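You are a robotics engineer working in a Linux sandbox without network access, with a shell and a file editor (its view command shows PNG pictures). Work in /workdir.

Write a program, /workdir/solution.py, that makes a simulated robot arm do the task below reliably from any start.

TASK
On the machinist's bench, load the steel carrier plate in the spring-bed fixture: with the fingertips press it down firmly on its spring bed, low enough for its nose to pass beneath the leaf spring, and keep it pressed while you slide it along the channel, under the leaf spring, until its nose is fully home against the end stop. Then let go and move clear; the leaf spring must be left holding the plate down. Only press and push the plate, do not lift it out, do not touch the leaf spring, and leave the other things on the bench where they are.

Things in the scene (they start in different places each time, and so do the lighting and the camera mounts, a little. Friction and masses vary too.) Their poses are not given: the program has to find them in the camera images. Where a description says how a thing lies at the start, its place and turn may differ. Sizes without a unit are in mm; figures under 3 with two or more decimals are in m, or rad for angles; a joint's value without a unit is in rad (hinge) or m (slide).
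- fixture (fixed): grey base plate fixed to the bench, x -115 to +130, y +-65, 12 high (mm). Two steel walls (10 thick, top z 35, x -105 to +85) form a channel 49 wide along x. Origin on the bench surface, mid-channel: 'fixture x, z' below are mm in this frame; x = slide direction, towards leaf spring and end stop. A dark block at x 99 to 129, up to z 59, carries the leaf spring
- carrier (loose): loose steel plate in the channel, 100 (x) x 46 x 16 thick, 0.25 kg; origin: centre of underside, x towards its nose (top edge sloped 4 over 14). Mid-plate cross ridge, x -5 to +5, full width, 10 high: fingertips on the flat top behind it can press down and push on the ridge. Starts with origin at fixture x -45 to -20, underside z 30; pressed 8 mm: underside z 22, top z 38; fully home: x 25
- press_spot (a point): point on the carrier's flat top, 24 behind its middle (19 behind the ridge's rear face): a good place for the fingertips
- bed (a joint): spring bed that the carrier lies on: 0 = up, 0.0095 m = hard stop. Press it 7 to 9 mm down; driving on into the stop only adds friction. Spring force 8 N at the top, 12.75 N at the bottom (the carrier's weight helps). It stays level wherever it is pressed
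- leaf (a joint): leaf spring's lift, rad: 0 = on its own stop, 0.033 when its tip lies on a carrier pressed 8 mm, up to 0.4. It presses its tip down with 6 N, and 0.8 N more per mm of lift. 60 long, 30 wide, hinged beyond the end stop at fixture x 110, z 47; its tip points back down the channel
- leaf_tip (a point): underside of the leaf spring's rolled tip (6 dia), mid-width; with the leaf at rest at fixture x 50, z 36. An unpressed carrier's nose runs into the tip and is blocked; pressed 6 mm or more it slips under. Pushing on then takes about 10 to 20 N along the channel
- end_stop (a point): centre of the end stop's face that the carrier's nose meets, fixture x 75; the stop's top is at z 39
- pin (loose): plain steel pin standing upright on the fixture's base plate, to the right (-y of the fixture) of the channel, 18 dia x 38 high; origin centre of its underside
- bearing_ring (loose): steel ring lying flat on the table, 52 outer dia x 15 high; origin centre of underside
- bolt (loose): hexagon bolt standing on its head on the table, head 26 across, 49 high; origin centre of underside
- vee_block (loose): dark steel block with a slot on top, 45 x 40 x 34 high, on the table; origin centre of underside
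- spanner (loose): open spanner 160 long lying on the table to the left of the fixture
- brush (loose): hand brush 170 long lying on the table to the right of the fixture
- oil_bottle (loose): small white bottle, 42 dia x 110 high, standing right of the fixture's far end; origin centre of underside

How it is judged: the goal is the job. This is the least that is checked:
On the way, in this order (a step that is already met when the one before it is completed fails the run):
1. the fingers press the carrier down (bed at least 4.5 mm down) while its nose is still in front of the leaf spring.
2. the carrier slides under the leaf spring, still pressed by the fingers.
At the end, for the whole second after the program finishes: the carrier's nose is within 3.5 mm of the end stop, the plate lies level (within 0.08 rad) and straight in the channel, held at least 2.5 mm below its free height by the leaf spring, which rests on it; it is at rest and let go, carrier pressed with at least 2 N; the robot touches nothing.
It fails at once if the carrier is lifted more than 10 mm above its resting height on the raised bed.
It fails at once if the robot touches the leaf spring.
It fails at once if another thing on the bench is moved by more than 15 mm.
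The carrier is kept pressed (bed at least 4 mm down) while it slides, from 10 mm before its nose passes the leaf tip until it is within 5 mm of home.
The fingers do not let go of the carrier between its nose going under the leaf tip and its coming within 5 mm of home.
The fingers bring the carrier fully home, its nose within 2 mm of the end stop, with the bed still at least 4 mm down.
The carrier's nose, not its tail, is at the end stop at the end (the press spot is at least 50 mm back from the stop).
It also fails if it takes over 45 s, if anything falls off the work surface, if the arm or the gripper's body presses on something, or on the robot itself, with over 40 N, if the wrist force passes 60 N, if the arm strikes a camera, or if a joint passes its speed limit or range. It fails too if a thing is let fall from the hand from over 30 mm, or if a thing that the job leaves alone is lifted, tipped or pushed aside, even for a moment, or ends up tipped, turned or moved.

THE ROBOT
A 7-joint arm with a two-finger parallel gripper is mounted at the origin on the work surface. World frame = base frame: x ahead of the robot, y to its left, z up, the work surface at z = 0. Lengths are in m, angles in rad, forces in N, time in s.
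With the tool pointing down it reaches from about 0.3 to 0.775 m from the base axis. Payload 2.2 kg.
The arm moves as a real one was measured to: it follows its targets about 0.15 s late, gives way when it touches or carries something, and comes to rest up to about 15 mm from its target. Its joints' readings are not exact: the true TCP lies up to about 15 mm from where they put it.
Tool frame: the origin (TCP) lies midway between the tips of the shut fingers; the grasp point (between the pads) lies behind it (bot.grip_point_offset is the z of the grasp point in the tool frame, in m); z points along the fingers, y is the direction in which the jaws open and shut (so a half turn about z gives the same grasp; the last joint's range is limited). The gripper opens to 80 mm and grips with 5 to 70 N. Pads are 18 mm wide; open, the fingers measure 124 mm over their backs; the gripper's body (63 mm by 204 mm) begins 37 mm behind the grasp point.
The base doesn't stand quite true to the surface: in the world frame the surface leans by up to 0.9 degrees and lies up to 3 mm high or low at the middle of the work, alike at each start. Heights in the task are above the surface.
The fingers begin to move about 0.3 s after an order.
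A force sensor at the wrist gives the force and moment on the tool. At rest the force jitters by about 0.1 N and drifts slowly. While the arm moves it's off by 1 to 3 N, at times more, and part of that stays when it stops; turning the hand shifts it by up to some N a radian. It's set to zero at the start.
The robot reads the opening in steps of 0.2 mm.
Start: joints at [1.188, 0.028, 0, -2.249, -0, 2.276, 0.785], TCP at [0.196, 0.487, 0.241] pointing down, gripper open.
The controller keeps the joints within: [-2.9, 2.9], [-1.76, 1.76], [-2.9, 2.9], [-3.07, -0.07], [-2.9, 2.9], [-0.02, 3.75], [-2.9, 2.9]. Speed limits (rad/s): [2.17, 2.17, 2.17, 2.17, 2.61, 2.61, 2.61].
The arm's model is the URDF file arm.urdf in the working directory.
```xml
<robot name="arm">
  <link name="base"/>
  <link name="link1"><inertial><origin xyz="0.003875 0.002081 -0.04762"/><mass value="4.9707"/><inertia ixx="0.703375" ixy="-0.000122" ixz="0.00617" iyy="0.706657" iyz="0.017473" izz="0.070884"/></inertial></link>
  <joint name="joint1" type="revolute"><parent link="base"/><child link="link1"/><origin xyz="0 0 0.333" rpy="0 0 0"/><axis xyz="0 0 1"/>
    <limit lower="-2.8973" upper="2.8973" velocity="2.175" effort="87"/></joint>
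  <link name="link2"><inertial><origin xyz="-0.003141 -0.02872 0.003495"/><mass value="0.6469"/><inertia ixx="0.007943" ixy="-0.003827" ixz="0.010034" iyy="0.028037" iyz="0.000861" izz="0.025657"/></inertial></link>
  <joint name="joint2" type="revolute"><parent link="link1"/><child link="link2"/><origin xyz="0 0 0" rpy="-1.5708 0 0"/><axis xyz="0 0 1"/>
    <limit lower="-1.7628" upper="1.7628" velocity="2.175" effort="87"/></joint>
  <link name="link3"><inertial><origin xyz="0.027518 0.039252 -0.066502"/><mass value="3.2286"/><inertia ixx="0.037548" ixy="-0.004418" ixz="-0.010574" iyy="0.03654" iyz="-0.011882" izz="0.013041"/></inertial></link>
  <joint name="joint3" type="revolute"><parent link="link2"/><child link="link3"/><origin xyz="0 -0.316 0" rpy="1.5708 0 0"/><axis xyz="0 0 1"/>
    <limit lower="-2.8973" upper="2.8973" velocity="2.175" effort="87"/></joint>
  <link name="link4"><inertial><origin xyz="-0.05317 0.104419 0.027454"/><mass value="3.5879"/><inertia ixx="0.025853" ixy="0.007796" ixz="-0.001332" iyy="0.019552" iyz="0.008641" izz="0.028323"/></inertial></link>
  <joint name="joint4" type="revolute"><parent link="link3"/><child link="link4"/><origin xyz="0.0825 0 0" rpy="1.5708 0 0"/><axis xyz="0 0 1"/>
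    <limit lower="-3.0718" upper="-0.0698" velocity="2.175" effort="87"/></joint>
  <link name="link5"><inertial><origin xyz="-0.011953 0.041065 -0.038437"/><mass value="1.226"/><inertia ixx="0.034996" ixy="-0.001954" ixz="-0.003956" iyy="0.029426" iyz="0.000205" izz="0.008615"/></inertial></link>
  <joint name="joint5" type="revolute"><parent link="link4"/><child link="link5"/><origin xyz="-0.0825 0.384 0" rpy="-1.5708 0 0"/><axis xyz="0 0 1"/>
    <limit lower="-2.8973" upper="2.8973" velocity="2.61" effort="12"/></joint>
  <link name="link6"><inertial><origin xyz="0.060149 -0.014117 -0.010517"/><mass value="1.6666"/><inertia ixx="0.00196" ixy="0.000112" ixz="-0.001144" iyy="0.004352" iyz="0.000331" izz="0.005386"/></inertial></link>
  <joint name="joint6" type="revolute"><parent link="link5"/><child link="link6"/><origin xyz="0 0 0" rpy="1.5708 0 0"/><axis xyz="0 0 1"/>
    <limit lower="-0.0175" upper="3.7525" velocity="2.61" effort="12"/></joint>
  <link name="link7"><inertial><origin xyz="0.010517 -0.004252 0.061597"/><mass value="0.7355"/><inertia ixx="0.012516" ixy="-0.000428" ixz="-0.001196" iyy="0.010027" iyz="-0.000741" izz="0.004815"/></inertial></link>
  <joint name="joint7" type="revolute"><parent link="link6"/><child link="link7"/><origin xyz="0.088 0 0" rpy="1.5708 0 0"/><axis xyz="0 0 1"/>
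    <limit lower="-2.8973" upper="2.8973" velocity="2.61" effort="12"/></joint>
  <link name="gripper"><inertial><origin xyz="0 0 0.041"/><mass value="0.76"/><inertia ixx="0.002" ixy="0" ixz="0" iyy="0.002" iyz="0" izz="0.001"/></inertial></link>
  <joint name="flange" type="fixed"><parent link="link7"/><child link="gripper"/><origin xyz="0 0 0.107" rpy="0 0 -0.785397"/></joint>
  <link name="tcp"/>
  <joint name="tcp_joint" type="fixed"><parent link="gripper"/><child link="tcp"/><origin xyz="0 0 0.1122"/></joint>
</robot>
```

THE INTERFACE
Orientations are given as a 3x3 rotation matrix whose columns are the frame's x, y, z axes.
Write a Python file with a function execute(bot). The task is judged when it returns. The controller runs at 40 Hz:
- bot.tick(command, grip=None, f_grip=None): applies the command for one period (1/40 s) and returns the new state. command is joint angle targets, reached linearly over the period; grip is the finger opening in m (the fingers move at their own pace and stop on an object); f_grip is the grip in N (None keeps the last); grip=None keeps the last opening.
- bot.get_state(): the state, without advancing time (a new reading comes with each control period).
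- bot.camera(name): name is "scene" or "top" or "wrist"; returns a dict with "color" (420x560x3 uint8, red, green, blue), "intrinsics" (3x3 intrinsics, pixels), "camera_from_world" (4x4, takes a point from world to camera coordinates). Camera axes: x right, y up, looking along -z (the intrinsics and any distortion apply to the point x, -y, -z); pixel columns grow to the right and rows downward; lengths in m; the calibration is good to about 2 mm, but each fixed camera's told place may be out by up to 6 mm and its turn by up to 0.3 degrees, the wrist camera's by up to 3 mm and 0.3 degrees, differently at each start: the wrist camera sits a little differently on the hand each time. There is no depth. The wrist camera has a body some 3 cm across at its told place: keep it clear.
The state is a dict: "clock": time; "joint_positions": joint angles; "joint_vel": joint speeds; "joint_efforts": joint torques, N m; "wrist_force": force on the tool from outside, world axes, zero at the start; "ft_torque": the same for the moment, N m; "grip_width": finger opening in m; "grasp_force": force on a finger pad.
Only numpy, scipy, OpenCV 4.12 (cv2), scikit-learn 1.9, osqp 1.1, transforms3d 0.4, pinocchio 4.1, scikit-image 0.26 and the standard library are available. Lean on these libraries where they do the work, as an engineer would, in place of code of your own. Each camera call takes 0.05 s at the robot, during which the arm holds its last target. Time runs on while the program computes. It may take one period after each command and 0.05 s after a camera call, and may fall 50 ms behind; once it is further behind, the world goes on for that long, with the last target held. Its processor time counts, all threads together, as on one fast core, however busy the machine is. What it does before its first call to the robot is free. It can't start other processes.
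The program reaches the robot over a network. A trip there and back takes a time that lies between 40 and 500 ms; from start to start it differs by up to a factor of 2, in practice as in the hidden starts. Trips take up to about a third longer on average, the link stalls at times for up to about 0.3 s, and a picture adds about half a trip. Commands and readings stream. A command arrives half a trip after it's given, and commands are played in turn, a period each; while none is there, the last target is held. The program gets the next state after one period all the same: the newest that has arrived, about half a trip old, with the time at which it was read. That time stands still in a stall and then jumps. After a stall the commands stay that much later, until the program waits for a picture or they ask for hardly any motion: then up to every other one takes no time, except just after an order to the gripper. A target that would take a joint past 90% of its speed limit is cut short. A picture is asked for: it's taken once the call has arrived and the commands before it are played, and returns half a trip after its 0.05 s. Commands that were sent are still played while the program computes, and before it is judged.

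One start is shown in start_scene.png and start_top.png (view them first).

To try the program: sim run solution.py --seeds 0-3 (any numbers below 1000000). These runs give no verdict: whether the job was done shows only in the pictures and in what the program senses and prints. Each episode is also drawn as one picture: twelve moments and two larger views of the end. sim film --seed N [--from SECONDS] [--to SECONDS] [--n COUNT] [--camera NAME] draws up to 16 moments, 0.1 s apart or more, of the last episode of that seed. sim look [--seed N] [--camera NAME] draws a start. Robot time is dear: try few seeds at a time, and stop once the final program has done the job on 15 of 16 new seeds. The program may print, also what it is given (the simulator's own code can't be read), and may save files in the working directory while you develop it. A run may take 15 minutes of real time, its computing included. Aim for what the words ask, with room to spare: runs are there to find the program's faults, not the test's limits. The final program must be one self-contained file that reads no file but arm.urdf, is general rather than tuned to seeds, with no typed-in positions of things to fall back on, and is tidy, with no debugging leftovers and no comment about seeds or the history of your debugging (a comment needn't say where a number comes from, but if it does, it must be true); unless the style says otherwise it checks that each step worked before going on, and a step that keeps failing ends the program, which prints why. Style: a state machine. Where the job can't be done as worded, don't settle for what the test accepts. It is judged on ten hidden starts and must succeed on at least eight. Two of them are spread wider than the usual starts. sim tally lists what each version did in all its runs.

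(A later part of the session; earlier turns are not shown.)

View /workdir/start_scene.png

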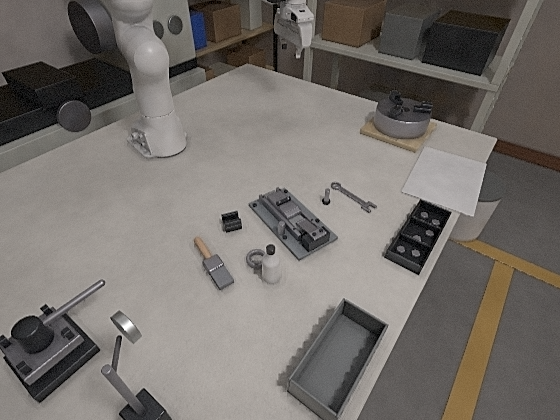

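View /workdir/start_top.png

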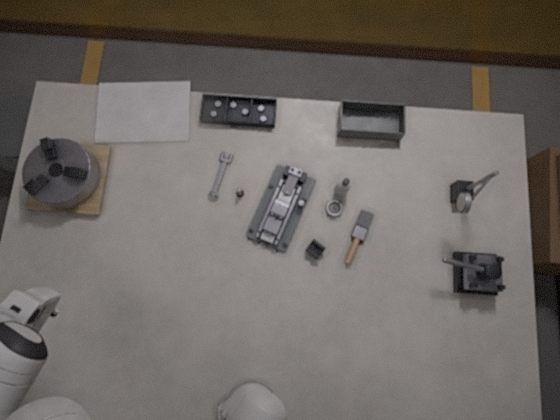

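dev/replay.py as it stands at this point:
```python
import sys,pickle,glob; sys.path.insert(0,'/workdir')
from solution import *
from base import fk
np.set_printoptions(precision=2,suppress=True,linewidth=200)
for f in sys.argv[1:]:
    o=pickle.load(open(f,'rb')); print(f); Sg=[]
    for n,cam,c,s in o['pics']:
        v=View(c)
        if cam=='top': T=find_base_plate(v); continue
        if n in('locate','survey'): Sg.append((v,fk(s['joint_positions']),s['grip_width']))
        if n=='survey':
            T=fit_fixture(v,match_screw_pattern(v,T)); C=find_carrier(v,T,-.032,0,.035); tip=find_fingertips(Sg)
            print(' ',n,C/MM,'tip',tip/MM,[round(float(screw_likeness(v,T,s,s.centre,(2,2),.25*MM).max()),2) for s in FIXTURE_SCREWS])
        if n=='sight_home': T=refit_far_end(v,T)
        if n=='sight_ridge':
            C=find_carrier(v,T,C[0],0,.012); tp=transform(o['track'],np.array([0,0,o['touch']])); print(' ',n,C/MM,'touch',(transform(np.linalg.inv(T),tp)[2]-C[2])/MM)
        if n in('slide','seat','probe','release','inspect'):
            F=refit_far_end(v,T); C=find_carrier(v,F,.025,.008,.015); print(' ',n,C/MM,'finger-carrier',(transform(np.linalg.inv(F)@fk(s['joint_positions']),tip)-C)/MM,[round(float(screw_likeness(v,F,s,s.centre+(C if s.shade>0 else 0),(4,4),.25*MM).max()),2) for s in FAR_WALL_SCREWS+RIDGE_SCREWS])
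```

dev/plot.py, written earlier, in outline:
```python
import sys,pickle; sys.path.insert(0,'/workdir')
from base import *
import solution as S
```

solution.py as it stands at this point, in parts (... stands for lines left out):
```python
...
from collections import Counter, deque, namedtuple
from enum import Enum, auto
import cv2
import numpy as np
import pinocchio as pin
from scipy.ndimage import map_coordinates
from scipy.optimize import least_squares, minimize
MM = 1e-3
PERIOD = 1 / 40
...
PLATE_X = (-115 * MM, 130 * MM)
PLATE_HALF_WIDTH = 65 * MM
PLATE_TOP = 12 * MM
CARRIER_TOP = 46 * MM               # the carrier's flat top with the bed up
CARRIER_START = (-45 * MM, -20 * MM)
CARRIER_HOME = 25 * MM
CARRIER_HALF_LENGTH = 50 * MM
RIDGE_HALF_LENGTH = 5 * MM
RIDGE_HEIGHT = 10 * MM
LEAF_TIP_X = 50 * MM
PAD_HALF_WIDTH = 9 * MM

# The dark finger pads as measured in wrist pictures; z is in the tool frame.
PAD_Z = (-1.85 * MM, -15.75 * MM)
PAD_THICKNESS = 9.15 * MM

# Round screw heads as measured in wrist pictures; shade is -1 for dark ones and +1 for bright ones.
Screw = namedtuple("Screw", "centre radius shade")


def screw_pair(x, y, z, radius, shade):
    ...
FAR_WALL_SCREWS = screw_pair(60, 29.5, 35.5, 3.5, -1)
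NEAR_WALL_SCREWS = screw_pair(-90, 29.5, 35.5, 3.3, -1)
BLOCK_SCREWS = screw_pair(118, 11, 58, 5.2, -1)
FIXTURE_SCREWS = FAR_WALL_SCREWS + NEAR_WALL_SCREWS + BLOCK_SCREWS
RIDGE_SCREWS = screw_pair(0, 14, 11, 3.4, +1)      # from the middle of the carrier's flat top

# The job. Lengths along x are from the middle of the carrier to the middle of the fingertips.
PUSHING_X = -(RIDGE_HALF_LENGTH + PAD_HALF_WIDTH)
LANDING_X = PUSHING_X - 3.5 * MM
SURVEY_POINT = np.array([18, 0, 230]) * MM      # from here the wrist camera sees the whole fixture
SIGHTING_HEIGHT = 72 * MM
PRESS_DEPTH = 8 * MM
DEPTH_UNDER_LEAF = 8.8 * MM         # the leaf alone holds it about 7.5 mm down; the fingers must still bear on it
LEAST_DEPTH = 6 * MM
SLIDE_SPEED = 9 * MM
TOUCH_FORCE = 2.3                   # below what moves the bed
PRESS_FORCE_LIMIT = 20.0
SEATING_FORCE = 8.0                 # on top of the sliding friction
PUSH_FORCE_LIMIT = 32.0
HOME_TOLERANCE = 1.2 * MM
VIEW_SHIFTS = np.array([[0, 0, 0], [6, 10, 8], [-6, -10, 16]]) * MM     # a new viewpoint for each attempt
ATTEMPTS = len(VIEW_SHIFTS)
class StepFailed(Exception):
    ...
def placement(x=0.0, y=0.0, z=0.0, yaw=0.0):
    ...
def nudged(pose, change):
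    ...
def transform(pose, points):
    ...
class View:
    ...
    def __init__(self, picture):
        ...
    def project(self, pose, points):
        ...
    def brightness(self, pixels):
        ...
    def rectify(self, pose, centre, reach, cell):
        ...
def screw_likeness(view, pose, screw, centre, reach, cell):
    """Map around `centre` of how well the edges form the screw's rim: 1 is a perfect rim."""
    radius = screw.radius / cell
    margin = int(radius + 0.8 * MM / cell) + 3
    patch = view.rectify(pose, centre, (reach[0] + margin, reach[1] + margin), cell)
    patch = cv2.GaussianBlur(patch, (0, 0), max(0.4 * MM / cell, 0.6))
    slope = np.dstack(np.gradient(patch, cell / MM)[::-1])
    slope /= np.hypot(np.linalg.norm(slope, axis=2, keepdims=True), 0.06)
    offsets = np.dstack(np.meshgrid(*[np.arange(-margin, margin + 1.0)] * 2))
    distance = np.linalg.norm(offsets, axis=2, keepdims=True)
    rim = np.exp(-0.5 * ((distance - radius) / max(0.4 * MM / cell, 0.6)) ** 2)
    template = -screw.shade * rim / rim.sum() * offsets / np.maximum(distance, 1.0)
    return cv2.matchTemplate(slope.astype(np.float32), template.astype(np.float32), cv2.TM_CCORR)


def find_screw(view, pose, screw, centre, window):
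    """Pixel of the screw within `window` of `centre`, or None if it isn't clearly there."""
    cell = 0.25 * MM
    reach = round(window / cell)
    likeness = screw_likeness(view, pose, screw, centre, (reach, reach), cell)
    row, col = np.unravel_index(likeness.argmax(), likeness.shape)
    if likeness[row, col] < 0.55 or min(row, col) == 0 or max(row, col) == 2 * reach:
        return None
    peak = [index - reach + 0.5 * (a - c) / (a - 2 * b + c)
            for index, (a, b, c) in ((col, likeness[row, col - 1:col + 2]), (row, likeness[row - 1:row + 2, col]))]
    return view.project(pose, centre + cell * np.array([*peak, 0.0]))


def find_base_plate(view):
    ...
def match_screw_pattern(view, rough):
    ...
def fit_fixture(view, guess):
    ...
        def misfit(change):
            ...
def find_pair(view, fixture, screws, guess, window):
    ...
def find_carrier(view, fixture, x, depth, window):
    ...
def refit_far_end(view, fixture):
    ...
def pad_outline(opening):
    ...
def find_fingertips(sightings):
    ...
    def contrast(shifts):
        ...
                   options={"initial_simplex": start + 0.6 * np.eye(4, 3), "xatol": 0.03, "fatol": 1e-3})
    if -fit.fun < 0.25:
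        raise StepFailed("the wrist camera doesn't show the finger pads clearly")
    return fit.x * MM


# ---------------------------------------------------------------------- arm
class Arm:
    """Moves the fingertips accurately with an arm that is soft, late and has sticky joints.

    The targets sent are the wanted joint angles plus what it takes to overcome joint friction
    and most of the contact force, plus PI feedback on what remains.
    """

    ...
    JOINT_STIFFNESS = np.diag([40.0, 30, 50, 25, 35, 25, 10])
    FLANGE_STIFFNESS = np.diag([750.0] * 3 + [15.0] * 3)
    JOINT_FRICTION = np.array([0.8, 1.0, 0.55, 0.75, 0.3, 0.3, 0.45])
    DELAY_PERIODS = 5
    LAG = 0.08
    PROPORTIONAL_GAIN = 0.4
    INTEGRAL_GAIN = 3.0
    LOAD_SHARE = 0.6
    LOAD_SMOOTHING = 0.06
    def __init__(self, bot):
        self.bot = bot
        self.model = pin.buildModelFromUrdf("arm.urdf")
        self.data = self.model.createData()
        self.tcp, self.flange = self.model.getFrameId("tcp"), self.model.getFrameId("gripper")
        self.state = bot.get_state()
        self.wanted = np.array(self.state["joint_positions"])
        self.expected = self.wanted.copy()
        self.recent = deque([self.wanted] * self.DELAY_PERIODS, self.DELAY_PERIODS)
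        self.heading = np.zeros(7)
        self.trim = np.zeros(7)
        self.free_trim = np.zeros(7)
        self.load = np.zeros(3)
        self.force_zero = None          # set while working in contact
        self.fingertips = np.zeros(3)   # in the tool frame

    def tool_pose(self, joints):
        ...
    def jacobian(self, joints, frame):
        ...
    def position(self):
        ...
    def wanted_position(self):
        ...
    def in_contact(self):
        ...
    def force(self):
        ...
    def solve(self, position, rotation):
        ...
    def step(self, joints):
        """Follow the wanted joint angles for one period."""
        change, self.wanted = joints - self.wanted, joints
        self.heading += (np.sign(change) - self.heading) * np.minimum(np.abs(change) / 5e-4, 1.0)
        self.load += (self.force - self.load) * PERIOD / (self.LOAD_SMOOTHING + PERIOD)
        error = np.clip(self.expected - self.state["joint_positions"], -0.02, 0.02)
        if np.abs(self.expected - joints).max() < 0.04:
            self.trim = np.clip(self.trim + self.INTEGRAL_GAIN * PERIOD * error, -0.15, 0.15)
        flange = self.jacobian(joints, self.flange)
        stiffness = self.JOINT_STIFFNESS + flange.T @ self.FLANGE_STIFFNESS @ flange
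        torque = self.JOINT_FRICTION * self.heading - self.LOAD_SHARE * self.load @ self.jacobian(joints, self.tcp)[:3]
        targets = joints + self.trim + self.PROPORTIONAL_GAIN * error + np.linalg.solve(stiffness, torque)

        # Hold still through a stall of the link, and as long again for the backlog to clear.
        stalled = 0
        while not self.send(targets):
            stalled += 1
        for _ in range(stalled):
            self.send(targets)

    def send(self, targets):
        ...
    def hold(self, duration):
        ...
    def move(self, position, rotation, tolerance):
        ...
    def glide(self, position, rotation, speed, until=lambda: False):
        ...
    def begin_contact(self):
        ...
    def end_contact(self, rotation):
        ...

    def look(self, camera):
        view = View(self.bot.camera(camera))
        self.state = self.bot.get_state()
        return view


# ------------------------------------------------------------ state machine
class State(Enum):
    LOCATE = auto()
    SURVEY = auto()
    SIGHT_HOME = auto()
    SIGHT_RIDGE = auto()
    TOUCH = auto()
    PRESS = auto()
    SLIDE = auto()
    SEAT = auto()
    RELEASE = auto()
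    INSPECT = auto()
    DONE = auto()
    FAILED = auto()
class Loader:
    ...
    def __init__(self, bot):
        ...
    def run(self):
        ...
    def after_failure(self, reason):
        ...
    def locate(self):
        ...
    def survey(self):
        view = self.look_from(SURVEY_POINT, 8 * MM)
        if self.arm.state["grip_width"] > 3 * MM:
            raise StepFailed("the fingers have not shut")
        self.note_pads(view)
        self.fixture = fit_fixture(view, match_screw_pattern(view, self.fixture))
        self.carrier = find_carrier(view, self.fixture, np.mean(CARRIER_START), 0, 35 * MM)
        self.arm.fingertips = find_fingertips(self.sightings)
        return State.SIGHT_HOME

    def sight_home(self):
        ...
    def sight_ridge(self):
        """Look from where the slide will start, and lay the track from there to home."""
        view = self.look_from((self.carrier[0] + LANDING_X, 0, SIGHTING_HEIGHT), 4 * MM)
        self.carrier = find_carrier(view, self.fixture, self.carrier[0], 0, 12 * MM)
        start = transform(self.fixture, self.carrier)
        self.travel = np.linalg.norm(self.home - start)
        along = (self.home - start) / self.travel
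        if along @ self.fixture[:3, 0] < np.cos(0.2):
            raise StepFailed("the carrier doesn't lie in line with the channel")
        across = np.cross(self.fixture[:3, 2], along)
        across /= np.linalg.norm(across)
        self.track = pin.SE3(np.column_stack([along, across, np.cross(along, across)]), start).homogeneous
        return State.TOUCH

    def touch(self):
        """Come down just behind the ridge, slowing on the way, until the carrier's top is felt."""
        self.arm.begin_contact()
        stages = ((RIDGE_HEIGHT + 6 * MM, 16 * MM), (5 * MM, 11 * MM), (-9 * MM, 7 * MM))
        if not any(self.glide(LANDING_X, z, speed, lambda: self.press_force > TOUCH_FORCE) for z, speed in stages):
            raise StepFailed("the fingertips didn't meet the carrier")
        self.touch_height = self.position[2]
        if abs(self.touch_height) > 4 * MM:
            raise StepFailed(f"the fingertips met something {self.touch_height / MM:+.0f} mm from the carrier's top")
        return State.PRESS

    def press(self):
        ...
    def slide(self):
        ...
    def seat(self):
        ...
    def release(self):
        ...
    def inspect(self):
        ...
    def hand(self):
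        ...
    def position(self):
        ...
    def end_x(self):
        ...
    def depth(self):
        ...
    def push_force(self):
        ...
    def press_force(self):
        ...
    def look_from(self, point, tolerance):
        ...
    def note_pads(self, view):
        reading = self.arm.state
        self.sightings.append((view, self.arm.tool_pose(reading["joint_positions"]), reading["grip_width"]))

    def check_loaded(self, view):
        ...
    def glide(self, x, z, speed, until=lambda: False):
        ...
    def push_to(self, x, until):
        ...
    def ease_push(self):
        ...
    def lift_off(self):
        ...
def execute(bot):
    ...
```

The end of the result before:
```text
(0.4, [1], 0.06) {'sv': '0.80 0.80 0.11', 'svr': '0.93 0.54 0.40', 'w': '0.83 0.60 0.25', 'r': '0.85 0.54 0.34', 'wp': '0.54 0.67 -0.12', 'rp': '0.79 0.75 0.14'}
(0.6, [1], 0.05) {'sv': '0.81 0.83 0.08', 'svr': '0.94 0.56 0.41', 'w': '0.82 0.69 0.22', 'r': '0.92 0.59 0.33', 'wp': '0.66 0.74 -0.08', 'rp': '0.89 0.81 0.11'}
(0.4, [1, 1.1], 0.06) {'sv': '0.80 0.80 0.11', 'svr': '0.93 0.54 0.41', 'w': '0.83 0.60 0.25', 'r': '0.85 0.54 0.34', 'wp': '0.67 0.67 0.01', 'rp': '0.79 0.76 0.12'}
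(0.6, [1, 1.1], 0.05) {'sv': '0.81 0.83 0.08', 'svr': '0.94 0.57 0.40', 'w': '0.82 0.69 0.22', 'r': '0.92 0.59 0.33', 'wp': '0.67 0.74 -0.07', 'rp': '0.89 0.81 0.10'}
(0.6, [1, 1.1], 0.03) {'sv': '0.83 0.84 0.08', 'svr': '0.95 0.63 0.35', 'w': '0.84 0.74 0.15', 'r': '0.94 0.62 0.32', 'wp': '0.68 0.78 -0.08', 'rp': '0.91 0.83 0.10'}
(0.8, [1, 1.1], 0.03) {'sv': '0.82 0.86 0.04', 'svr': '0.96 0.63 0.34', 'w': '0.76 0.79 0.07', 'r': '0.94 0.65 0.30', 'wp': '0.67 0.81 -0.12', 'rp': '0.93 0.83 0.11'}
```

```bash
cd /workdir; python - <<'E'
s=open('solution.py').read()
def rep(a,b):
    global s
    assert s.count(a)==1,(a,s.count(a)); s=s.replace(a,b)
i=s.index("    radius = screw.radius / cell"); j=s.index("def find_screw")
s=s[:i]+'''    radii = np.array([1.0, 1.1]) * screw.radius / cell      # a head looks wider where its side shows
    rim_width = max(0.4 * MM / cell, 0.6)
    margin = int(radii[-1] + 2 * rim_width) + 2
    patch = view.rectify(pose, centre, (reach[0] + margin, reach[1] + margin), cell)
    slope = np.dstack(np.gradient(cv2.GaussianBlur(patch, (0, 0), rim_width), cell / MM)[::-1])
    slope /= np.hypot(np.linalg.norm(slope, axis=2, keepdims=True), 0.06)
    offsets = np.dstack(np.meshgrid(*[np.arange(-margin, margin + 1.0)] * 2))
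    distance = np.linalg.norm(offsets, axis=2, keepdims=True)
    maps = []
    for radius in radii:
        rim = np.exp(-0.5 * ((distance - radius) / rim_width) ** 2)
        template = -screw.shade * rim / rim.sum() * offsets / np.maximum(distance, 1.0)
        maps.append(cv2.matchTemplate(slope.astype(np.float32), template.astype(np.float32), cv2.TM_CCORR))
    return np.max(maps, axis=0)


'''+s[j:]
rep("PAD_Z = (-1.85 * MM, -15.75 * MM)","PAD_Z = (-3.3 * MM, -17.2 * MM)")
rep("# The dark finger pads as measured in wrist pictures; z is in the tool frame.","# The dark part of the finger pads, measured by wrist pictures and touch; z is in the tool frame.")
rep("        change, self.wanted = joints","        change, self.wanted = joints")
# the arm's latest reading is not a machine state: keep the two names apart
a=s.index("class Arm:"); b=s.index("# ------------------------------------------------------------ state machine")
s=s[:a]+s[a:b].replace("self.state","self.reading")+s[b:].replace("self.arm.state","self.arm.reading")
open('solution.py','w').write(s)
E
sed -i 's/PROBE=True/PROBE=False/; s/arm\.state/arm.reading/' dev/logged.py
python dev/replay.py data/r_00[0-5].pkl | cut -c1-120; sim run dev/logged.py --seeds 100-103
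```

```text
data/r_000.pkl
  survey [-25.06   0.3   44.41] tip [-2.29  2.14 -1.51] [0.91, 0.91, 0.91, 0.95, 0.93, 0.93]
  sight_ridge [-24.63   2.21  45.81] touch 1.6405866277252739
  slide [25.16  0.68 38.1 ] finger-carrier [-14.33  -0.37   0.49] [0.85, 0.85, 0.89, 0.83]
  probe [25.24  0.44 35.92] finger-carrier [-14.31  -0.34   0.48] [0.85, 0.85, 0.89, 0.84]
  inspect [25.07  0.6  37.57] finger-carrier [-28.06  -2.57  43.58] [0.89, 0.89, 0.91, 0.88]
data/r_001.pkl
  survey [-36.69   0.68  45.85] tip [-2.72 -0.9  -0.23] [0.85, 0.9, 0.83, 0.94, 0.87, 0.88]
  sight_ridge [-36.54   2.72  45.9 ] touch 0.2416588623022492
  slide [25.44 -0.26 37.68] finger-carrier [-15.46   0.2   -0.68] [0.82, 0.82, 0.89, 0.87]
  slide [25.44 -0.33 37.41] finger-carrier [-15.31   0.25  -0.37] [0.83, 0.8, 0.89, 0.88]
  slide [25.48 -0.29 37.5 ] finger-carrier [-15.26   0.17  -0.48] [0.84, 0.82, 0.89, 0.88]
data/r_002.pkl
  survey [-30.1    0.53  44.09] tip [-3.09  1.14 -0.35] [0.92, 0.94, 0.96, 0.96, 0.9, 0.92]
  sight_ridge [-29.86   2.36  46.11] touch 1.3271782252155528
  release [25.77  0.59 37.25] finger-carrier [-14.84  -0.04  -0.17] [0.85, 0.67, 0.88, 0.9]
  probe [25.72  0.58 36.58] finger-carrier [-14.86   0.04  -0.22] [0.85, 0.67, 0.89, 0.9]
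  release [25.56  0.54 36.36] finger-carrier [-14.67   0.09   0.06] [0.85, 0.68, 0.89, 0.9]
  release [25.55  0.55 36.36] finger-carrier [-14.66   0.08   0.04] [0.85, 0.68, 0.88, 0.9]
data/r_003.pkl
  survey [-29.79  -0.38  45.38] tip [-0.17  0.92  1.86] [0.87, 0.86, 0.94, 0.88, 0.95, 0.94]
  sight_ridge [-29.79   1.97  45.93] touch 1.5298052733621197
  release [24.8   0.66 36.48] finger-carrier [-13.89  -0.41   0.53] [0.87, 0.82, 0.88, 0.82]
  probe [25.06  0.75 36.22] finger-carrier [-14.23  -0.41   0.  ] [0.87, 0.81, 0.88, 0.8]
  inspect [24.9   0.45 37.98] finger-carrier [-23.25  -2.26  58.29] [0.89, 0.84, 0.9, 0.91]
data/r_004.pkl
  survey [-42.37   0.98  46.17] tip [0.67 1.33 1.03] [0.91, 0.89, 0.8, 0.92, 0.93, 0.91]
  sight_ridge [-43.47   2.83  46.32] touch 1.5757536164321406
  release [25.74  0.05 37.62] finger-carrier [-15.23   0.2   -0.25] [0.87, 0.82, 0.9, 0.89]
  probe [25.63  0.02 36.58] finger-carrier [-15.23   0.28  -0.21] [0.86, 0.82, 0.91, 0.9]
  inspect [25.02  0.17 37.9 ] finger-carrier [-23.72  -2.15  59.03] [0.87, 0.92, 0.93, 0.92]
data/r_005.pkl
  survey [-42.01   0.06  45.55] tip [-1.07  0.89 -1.44] [0.89, 0.89, 0.93, 0.93, 0.92, 0.92]
  sight_ridge [-42.18   2.3   44.88] touch 1.5845169779582085
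  release [25.45 -0.7  36.88] finger-carrier [-15.04   0.38   0.21] [0.79, 0.79, 0.91, 0.91]
  probe [25.4  -0.74 35.58] finger-carrier [-15.08   0.4    0.03] [0.81, 0.82, 0.92, 0.91]
  inspect [25.26 -0.69 37.16] finger-carrier [-23.95   0.95  59.53] [0.86, 0.86, 0.94, 0.94]
seed 100: ran (22.12 s, 0.52 s of it while the program computed)
  peaks (forces smoothed over 0.04 s; joint_speed as a share of its limit): {'wrist_N': 15.55, 'joint_speed': 0.39}
  printed:
      0.6 locate 
      3.5 survey tip [-2.5  0.4 -1.3] carrier [-20.4   0.   45.8] [514.3 133.6   3. ] [ -0.6  -1.3 -25.1]
      5.8 sight_home 
      7.4 sight_ridge carrier [-20.9   1.5  45.7] travel 45.9 pos [-17.6  -3.6  28.2]
     10.1 touch pos [-17.5  -0.6   0.5] F [-1.3 -1.3  4. ] 
     11.2 press pos [-17.3  -0.   -7.5] F [-0.5 -2.   8.5] 
     16.5 slide pos [26.   0.3 -8.2] F [-3.5 -0.5  1.4] 
     17.6 seat pos [31.9 -0.2 -8.2] F [-12.1  -0.    3.7] past end -0.0
     19.4 release 
    Loaded: the carrier lies 0.1 mm from home, held 8.4 mm down.
     20.8 inspect 
    data/r_006.pkl
seed 101: ran (24.81 s, 0.46 s of it while the program computed)
  peaks (forces smoothed over 0.04 s; joint_speed as a share of its limit): {'wrist_N': 15.43, 'joint_speed': 0.46}
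  printed:
      0.5 locate 
      4.1 survey tip [-2.   0.9 -1.5] carrier [-37.9  -0.5  44. ] [564.1 -60.2   6.5] [-1.6 -0.6  6.7]
      6.6 sight_home 
      8.4 sight_ridge carrier [-37.3   1.9  45.3] travel 62.3 pos [-18.7  -2.6  28.2]
     11.1 touch pos [-17.8   0.2   0.5] F [-0.9 -0.2  3.7] 
     12.3 press pos [-17.4   0.3  -7.5] F [-2.   0.3  7.5] 
     19.2 slide pos [42.3 -0.  -8.3] F [-4.5 -0.2  0.6] 
     20.3 seat pos [48.5 -0.2 -8.2] F [-12.7  -0.4   3.3] past end 0.2
     22.1 release 
    Loaded: the carrier lies 0.0 mm from home, held 8.7 mm down.
     23.5 inspect 
    data/r_009.pkl
seed 102: ran (23.64 s, 0.54 s of it while the program computed)
  peaks (forces smoothed over 0.04 s; joint_speed as a share of its limit): {'wrist_N': 15.88, 'joint_speed': 0.46}
  printed:
      0.6 locate 
      3.8 survey tip [0.7 0.3 1.6] carrier [-27.1  -0.3  46.4] [565.5 -61.4   1.9] [ -1.7  -0.7 -10.2]
      6.5 sight_home 
      8.3 sight_ridge carrier [-27.6   1.7  45.2] travel 52.7 pos [-18.4  -2.5  28.8]
     10.9 touch pos [-18.4  -0.4   1.1] F [-1.4 -0.4  4.5] 
     12.1 press pos [-17.8   0.1  -6.6] F [-2.4 -0.7  8.6] 
     17.9 slide pos [32.8  0.2 -7.6] F [-4.  -0.2  1.5] 
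     19.1 seat pos [39.3 -0.5 -7.7] F [-12.3   0.5   4. ] past end 0.6
     20.9 release 
    Loaded: the carrier lies 0.3 mm from home, held 7.5 mm down.
     22.3 inspect 
    data/r_007.pkl
seed 103: ran (24.37 s, 0.47 s of it while the program computed)
  peaks (forces smoothed over 0.04 s; joint_speed as a share of its limit): {'wrist_N': 14.95, 'joint_speed': 0.5}
  printed:
      0.5 locate 
      3.9 survey tip [-2.   2.  -0.4] carrier [-22.6   0.5  47.3] [ 454.7 -182.9    5.3] [-1.4  0.1 21.9]
      6.2 sight_home 
      7.7 sight_ridge carrier [-23.2   1.6  45.7] travel 48.2 pos [-17.7  -0.4  29. ]
     10.6 touch pos [-17.3   0.   -0.7] F [-1.2  0.9  3.7] 
     11.8 press pos [-18.1   0.7  -8.5] F [ 0.8 -0.3  8. ] 
     17.3 slide pos [28.5  0.6 -9.9] F [-2.4  1.3  3.9] 
     18.8 seat pos [34.5 -0.4 -9.5] F [-11.2  -2.9   3.4] past end 0.3
     20.6 release 
    Loaded: the carrier lies 0.1 mm from home, held 8.2 mm down.
     23.1 inspect 
    data/r_008.pkl
seed 100 drawn, picture: /workdir/pics/film_15_100.png
seed 101 drawn, picture: /workdir/pics/film_15_101.png
seed 102 drawn, picture: /workdir/pics/film_15_102.png
seed 103 drawn, picture: /workdir/pics/film_15_103.png
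4 run
```

```bash
cd /workdir; sed -i 's/\*65+30/*55+30/' dev/plot.py; python dev/plot.py data/r_00[6-9].pkl
```

View /workdir/m.png

View /workdir/pics/film_15_103.png

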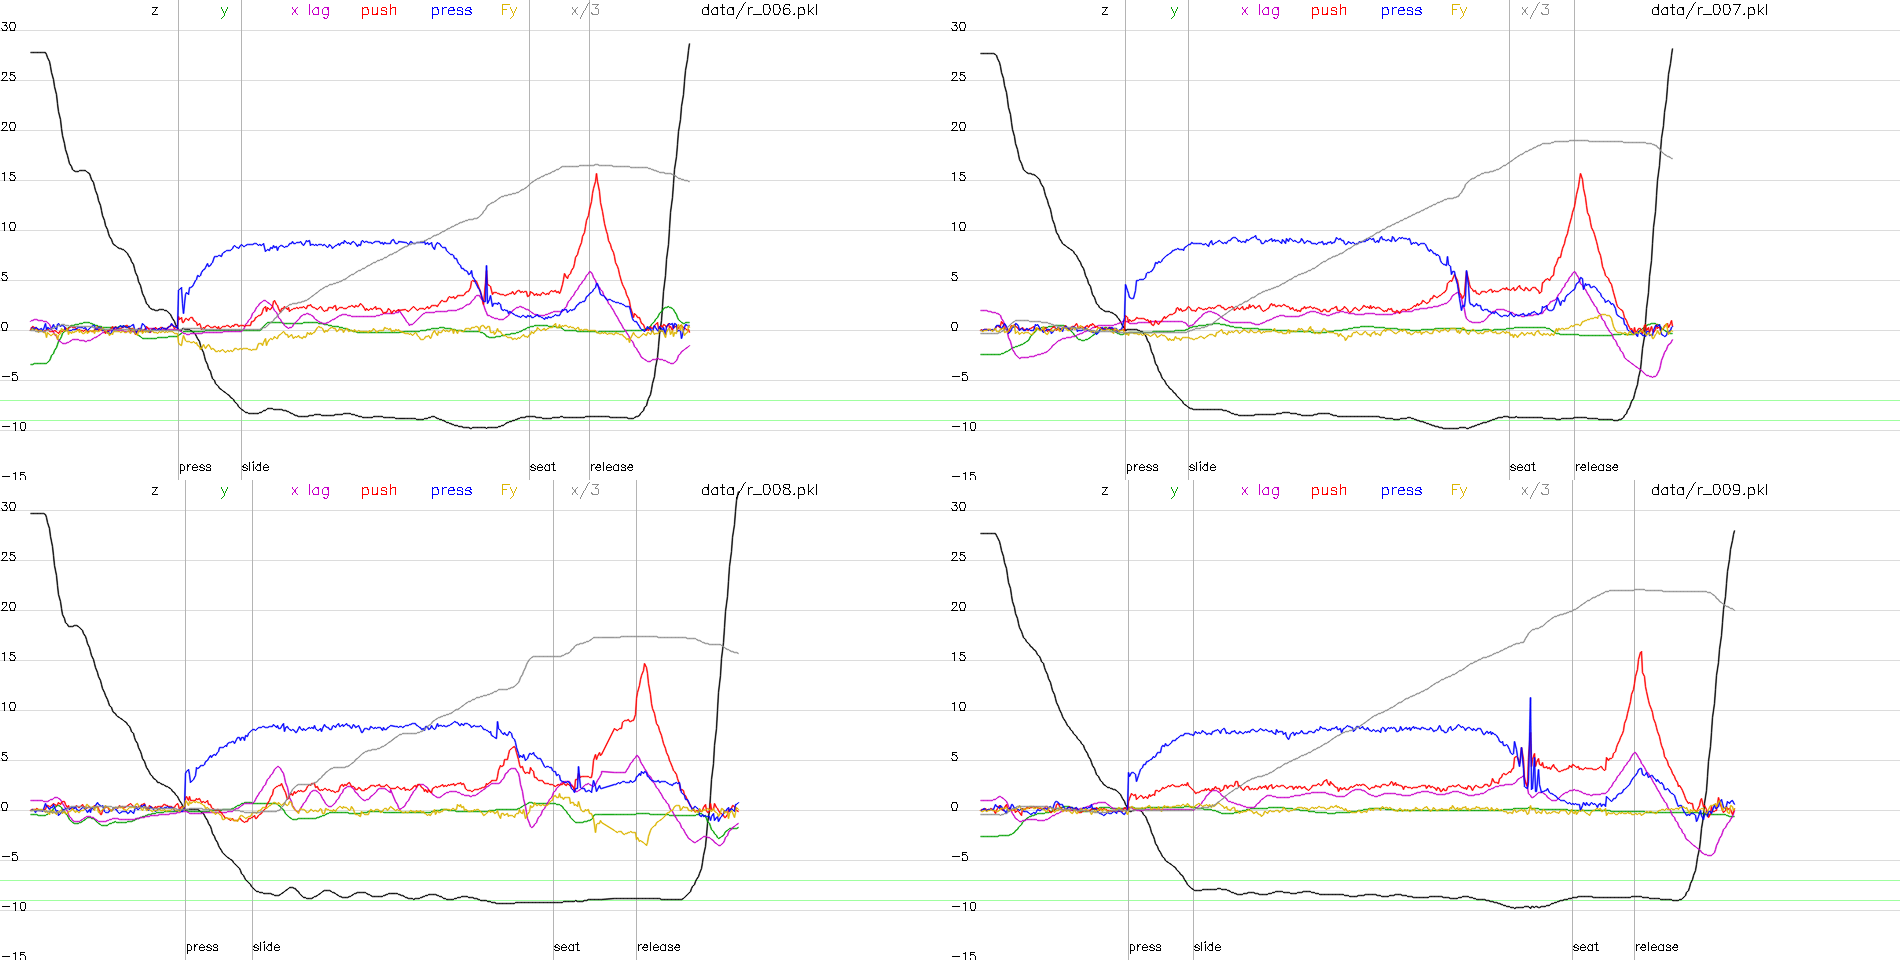

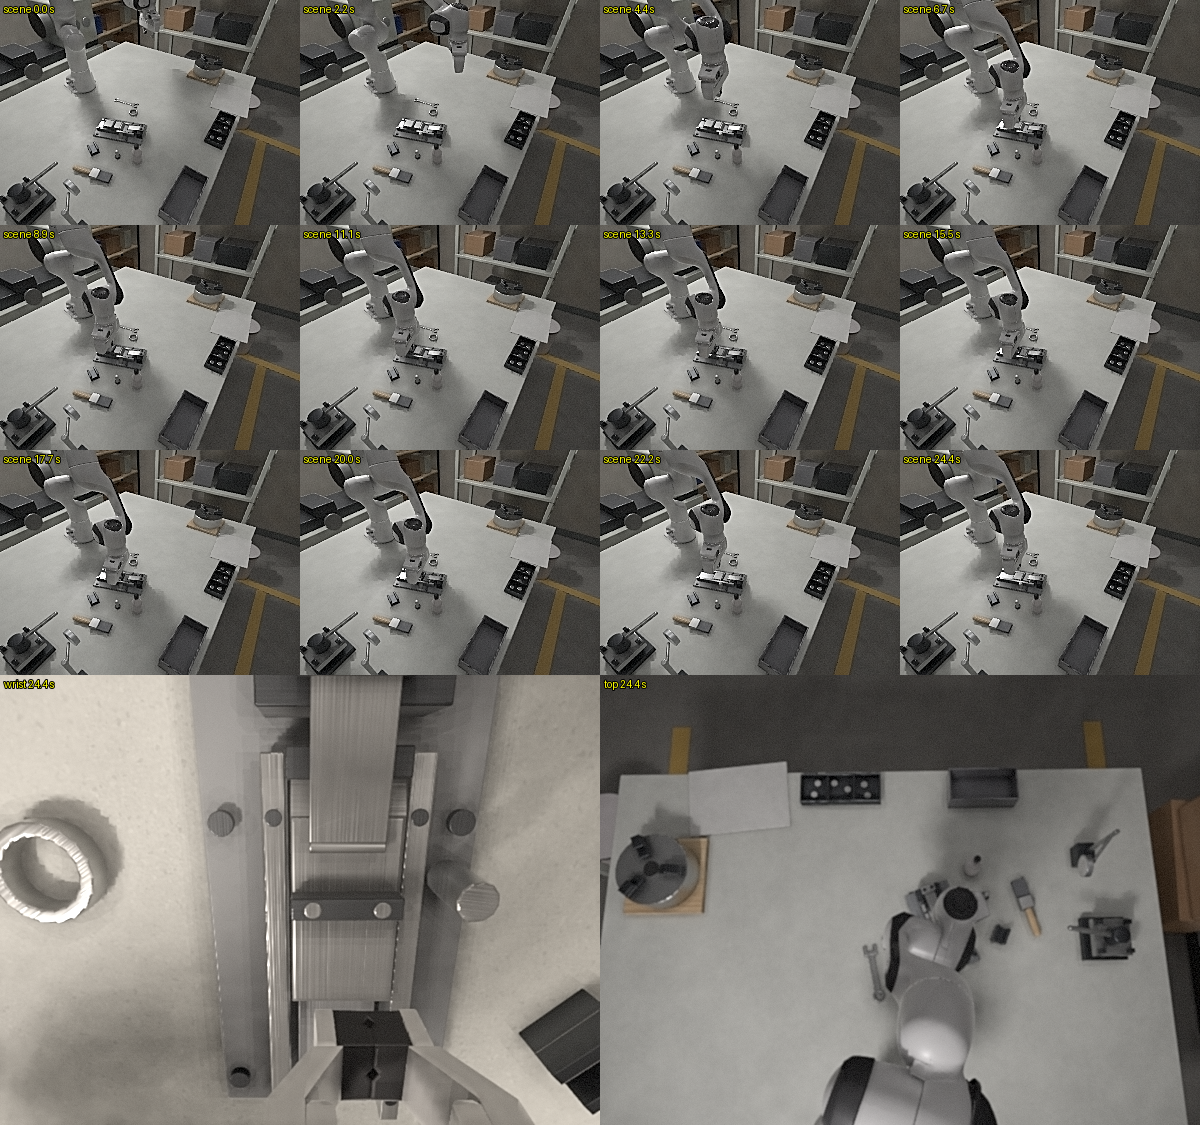

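```bash
cd /workdir; python - <<'E'
s=open('solution.py').read()
def rep(a,b):
    global s
    assert s.count(a)==1,(a,s.count(a)); s=s.replace(a,b)
rep("LANDING_X = PUSHING_X - 3.5 * MM\n","CLEAR_X = PUSHING_X - 4 * MM        # while coming down past the top of the ridge\nLANDING_X = PUSHING_X - 0.5 * MM    # so close that the fingertips hardly slip when they begin to push\n")
rep("self.carrier[0] + LANDING_X","self.carrier[0] + CLEAR_X")
rep('''        """Come down just behind the ridge, slowing on the way, until the carrier's top is felt."""
        self.arm.begin_contact()
        stages = ((RIDGE_HEIGHT + 6 * MM, 16 * MM), (5 * MM, 11 * MM), (-9 * MM, 7 * MM))
        if not any(self.glide(LANDING_X, z, speed, lambda: self.press_force > TOUCH_FORCE) for z, speed in stages):
''','''        """Come down behind the ridge, close up to it and go on down until the carrier's top is felt."""
        self.arm.begin_contact()
        stages = ((CLEAR_X, RIDGE_HEIGHT + 6 * MM, 16 * MM), (CLEAR_X, RIDGE_HEIGHT - 3 * MM, 10 * MM),
                  (LANDING_X, 3.5 * MM, 5 * MM), (LANDING_X, -9 * MM, 6 * MM))
        if not any(self.glide(*stage, lambda: self.press_force > TOUCH_FORCE) for stage in stages):
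''')
open('solution.py','w').write(s)
E
sim run dev/logged.py --seeds 100-103 | grep -v -e locate -e sight_home -e release -e inspect -e printed; python dev/plot.py data/r_01[0-3].pkl
cat > dev/stats.py <<'E'
from plot import *
for f in sys.argv[1:]:
    o,R,N=series(f); sl=(N=='slide')|(N=='seat'); dep=o['touch']*1e3-R[sl,3]; F=R[sl,7:]; end=o['travel']*1e3-14
    t=np.array([s['clock'] for n,c,s,w,z in o['log']]); free=[np.linalg.norm(s['wrist_force']) for n,c,s,w,z in o['log'] if n in('survey','sight_home','sight_ridge','inspect')]
    print(f,'depth %.1f..%.1f >9: %.0f%% minF %.1f minpress %.1f jerk %.1f maxpush %.0f free %.1f pastend %.1f stall ticks %d'%(dep.min(),dep.max(),100*np.mean(dep>9),np.hypot(F[:,0],F[:,2]).min(),F[:,2].min(),abs(np.diff(F[:,2])).max(),-R[:,7].min(),max(free),R[sl,1].max()-end,(np.diff(t)==0).sum()))
E
python dev/stats.py data/r_00[6-9].pkl data/r_01[0-3].pkl
```

View /workdir/m.png

```text
seed 100: ran (22.59 s, 0.52 s of it while the program computed)
  peaks (forces smoothed over 0.04 s; joint_speed as a share of its limit): {'wrist_N': 13.78, 'joint_speed': 0.39}
      3.5 survey tip [-2.5  0.4 -1.3] carrier [-20.4   0.   45.8] [514.3 133.6   3. ] [ -0.6  -1.3 -25.1]
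      7.4 sight_ridge carrier [-21.    1.6  45.8] travel 46.0 pos [-18.1  -3.6  28.2]
     10.8 touch pos [-14.4  -0.3   0.4] F [-1.2 -1.1  4.5] 
     12.0 press pos [-14.3   0.   -7.4] F [ 0.3 -1.2  8.1] 
     16.9 slide pos [28.4 -0.8 -9.3] F [-2.9 -0.1  2.6] 
     18.0 seat pos [31.9 -0.  -8. ] F [-10.9  -0.5   2.9] past end -0.1
    Loaded: the carrier lies 0.1 mm from home, held 7.9 mm down.
    data/r_011.pkl
seed 101: ran (25.28 s, 0.46 s of it while the program computed)
  peaks (forces smoothed over 0.04 s; joint_speed as a share of its limit): {'wrist_N': 13.75, 'joint_speed': 0.46}
      4.1 survey tip [-2.   0.9 -1.5] carrier [-37.9  -0.5  44. ] [564.1 -60.2   6.5] [-1.6 -0.6  6.7]
      8.4 sight_ridge carrier [-37.3   1.9  45.3] travel 62.3 pos [-19.2  -2.7  28.1]
     11.8 touch pos [-14.6  -0.    0.5] F [-1.7  0.2  3.6] 
     13.1 press pos [-14.3   0.3  -7.5] F [-0.8 -1.9  7.5] 
     19.6 slide pos [44.4  0.3 -9.2] F [-2.9  0.3  1.3] 
     20.7 seat pos [48.5 -0.4 -8. ] F [-11.6  -0.2   3.4] past end 0.2
    Loaded: the carrier lies 0.0 mm from home, held 8.9 mm down.
    data/r_012.pkl
seed 102: ran (24.12 s, 0.54 s of it while the program computed)
  peaks (forces smoothed over 0.04 s; joint_speed as a share of its limit): {'wrist_N': 15.09, 'joint_speed': 0.46}
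      3.8 survey tip [0.7 0.3 1.6] carrier [-27.1  -0.3  46.4] [565.5 -61.4   1.9] [ -1.7  -0.7 -10.2]
      8.3 sight_ridge carrier [-27.7   1.7  45.1] travel 52.7 pos [-18.8  -2.5  28.9]
     11.8 touch pos [-14.4  -0.1   1.3] F [-0.5 -0.1  2.6] 
     12.9 press pos [-14.6   0.1  -6.6] F [-1.6 -1.6  8.8] 
     18.4 slide pos [34.7 -0.2 -8.2] F [-3.4  0.1  2.3] 
     19.5 seat pos [39.3 -0.4 -7.5] F [-11.6  -1.    3.6] past end 0.6
    Loaded: the carrier lies 0.2 mm from home, held 7.7 mm down.
    data/r_010.pkl
seed 103: ran (24.85 s, 0.47 s of it while the program computed)
  peaks (forces smoothed over 0.04 s; joint_speed as a share of its limit): {'wrist_N': 14.84, 'joint_speed': 0.5}
      3.9 survey tip [-2.   2.  -0.4] carrier [-22.6   0.5  47.3] [ 454.7 -182.9    5.3] [-1.4  0.1 21.9]
      7.7 sight_ridge carrier [-23.2   1.5  45.7] travel 48.2 pos [-18.   -0.4  29.1]
     11.3 touch pos [-14.7   0.2  -0.5] F [-1.3  0.6  3.6] 
     12.6 press pos [-14.4  -0.   -8.5] F [0.2 1.8 7.8] 
     17.7 slide pos [31.1  0.8 -9.9] F [-2.5  0.2  4.2] 
     19.3 seat pos [34.6 -0.4 -9.4] F [-11.   -1.    3.1] past end 0.3
    Loaded: the carrier lies 0.1 mm from home, held 8.1 mm down.
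    data/r_013.pkl
seed 100 drawn, picture: /workdir/pics/film_19_100.png
seed 101 drawn, picture: /workdir/pics/film_19_101.png
seed 102 drawn, picture: /workdir/pics/film_19_102.png
seed 103 drawn, picture: /workdir/pics/film_19_103.png
4 run
data/r_006.pkl depth 7.9..9.8 >9: 21% minF 3.7 minpress 1.1 jerk 3.9 maxpush 16 free 3.4 pastend -0.0 stall ticks 3
data/r_007.pkl depth 7.8..9.9 >9: 20% minF 3.9 minpress 1.3 jerk 2.7 maxpush 16 free 4.1 pastend 0.6 stall ticks 4
data/r_008.pkl depth 7.8..9.4 >9: 28% minF 2.7 minpress 1.7 jerk 2.3 maxpush 15 free 4.0 pastend 0.3 stall ticks 11
data/r_009.pkl depth 7.9..9.8 >9: 18% minF 3.2 minpress -0.0 jerk 9.1 maxpush 16 free 4.3 pastend 0.2 stall ticks 0
data/r_010.pkl depth 7.8..10.0 >9: 23% minF 3.8 minpress 1.0 jerk 1.1 maxpush 15 free 4.1 pastend 0.6 stall ticks 4
data/r_011.pkl depth 8.0..9.9 >9: 28% minF 3.5 minpress 0.6 jerk 1.2 maxpush 14 free 3.4 pastend -0.1 stall ticks 3
data/r_012.pkl depth 7.8..9.8 >9: 20% minF 3.2 minpress 0.3 jerk 1.9 maxpush 14 free 4.3 pastend 0.2 stall ticks 0
data/r_013.pkl depth 7.9..9.5 >9: 34% minF 3.5 minpress 1.9 jerk 1.4 maxpush 15 free 4.0 pastend 0.3 stall ticks 11
```

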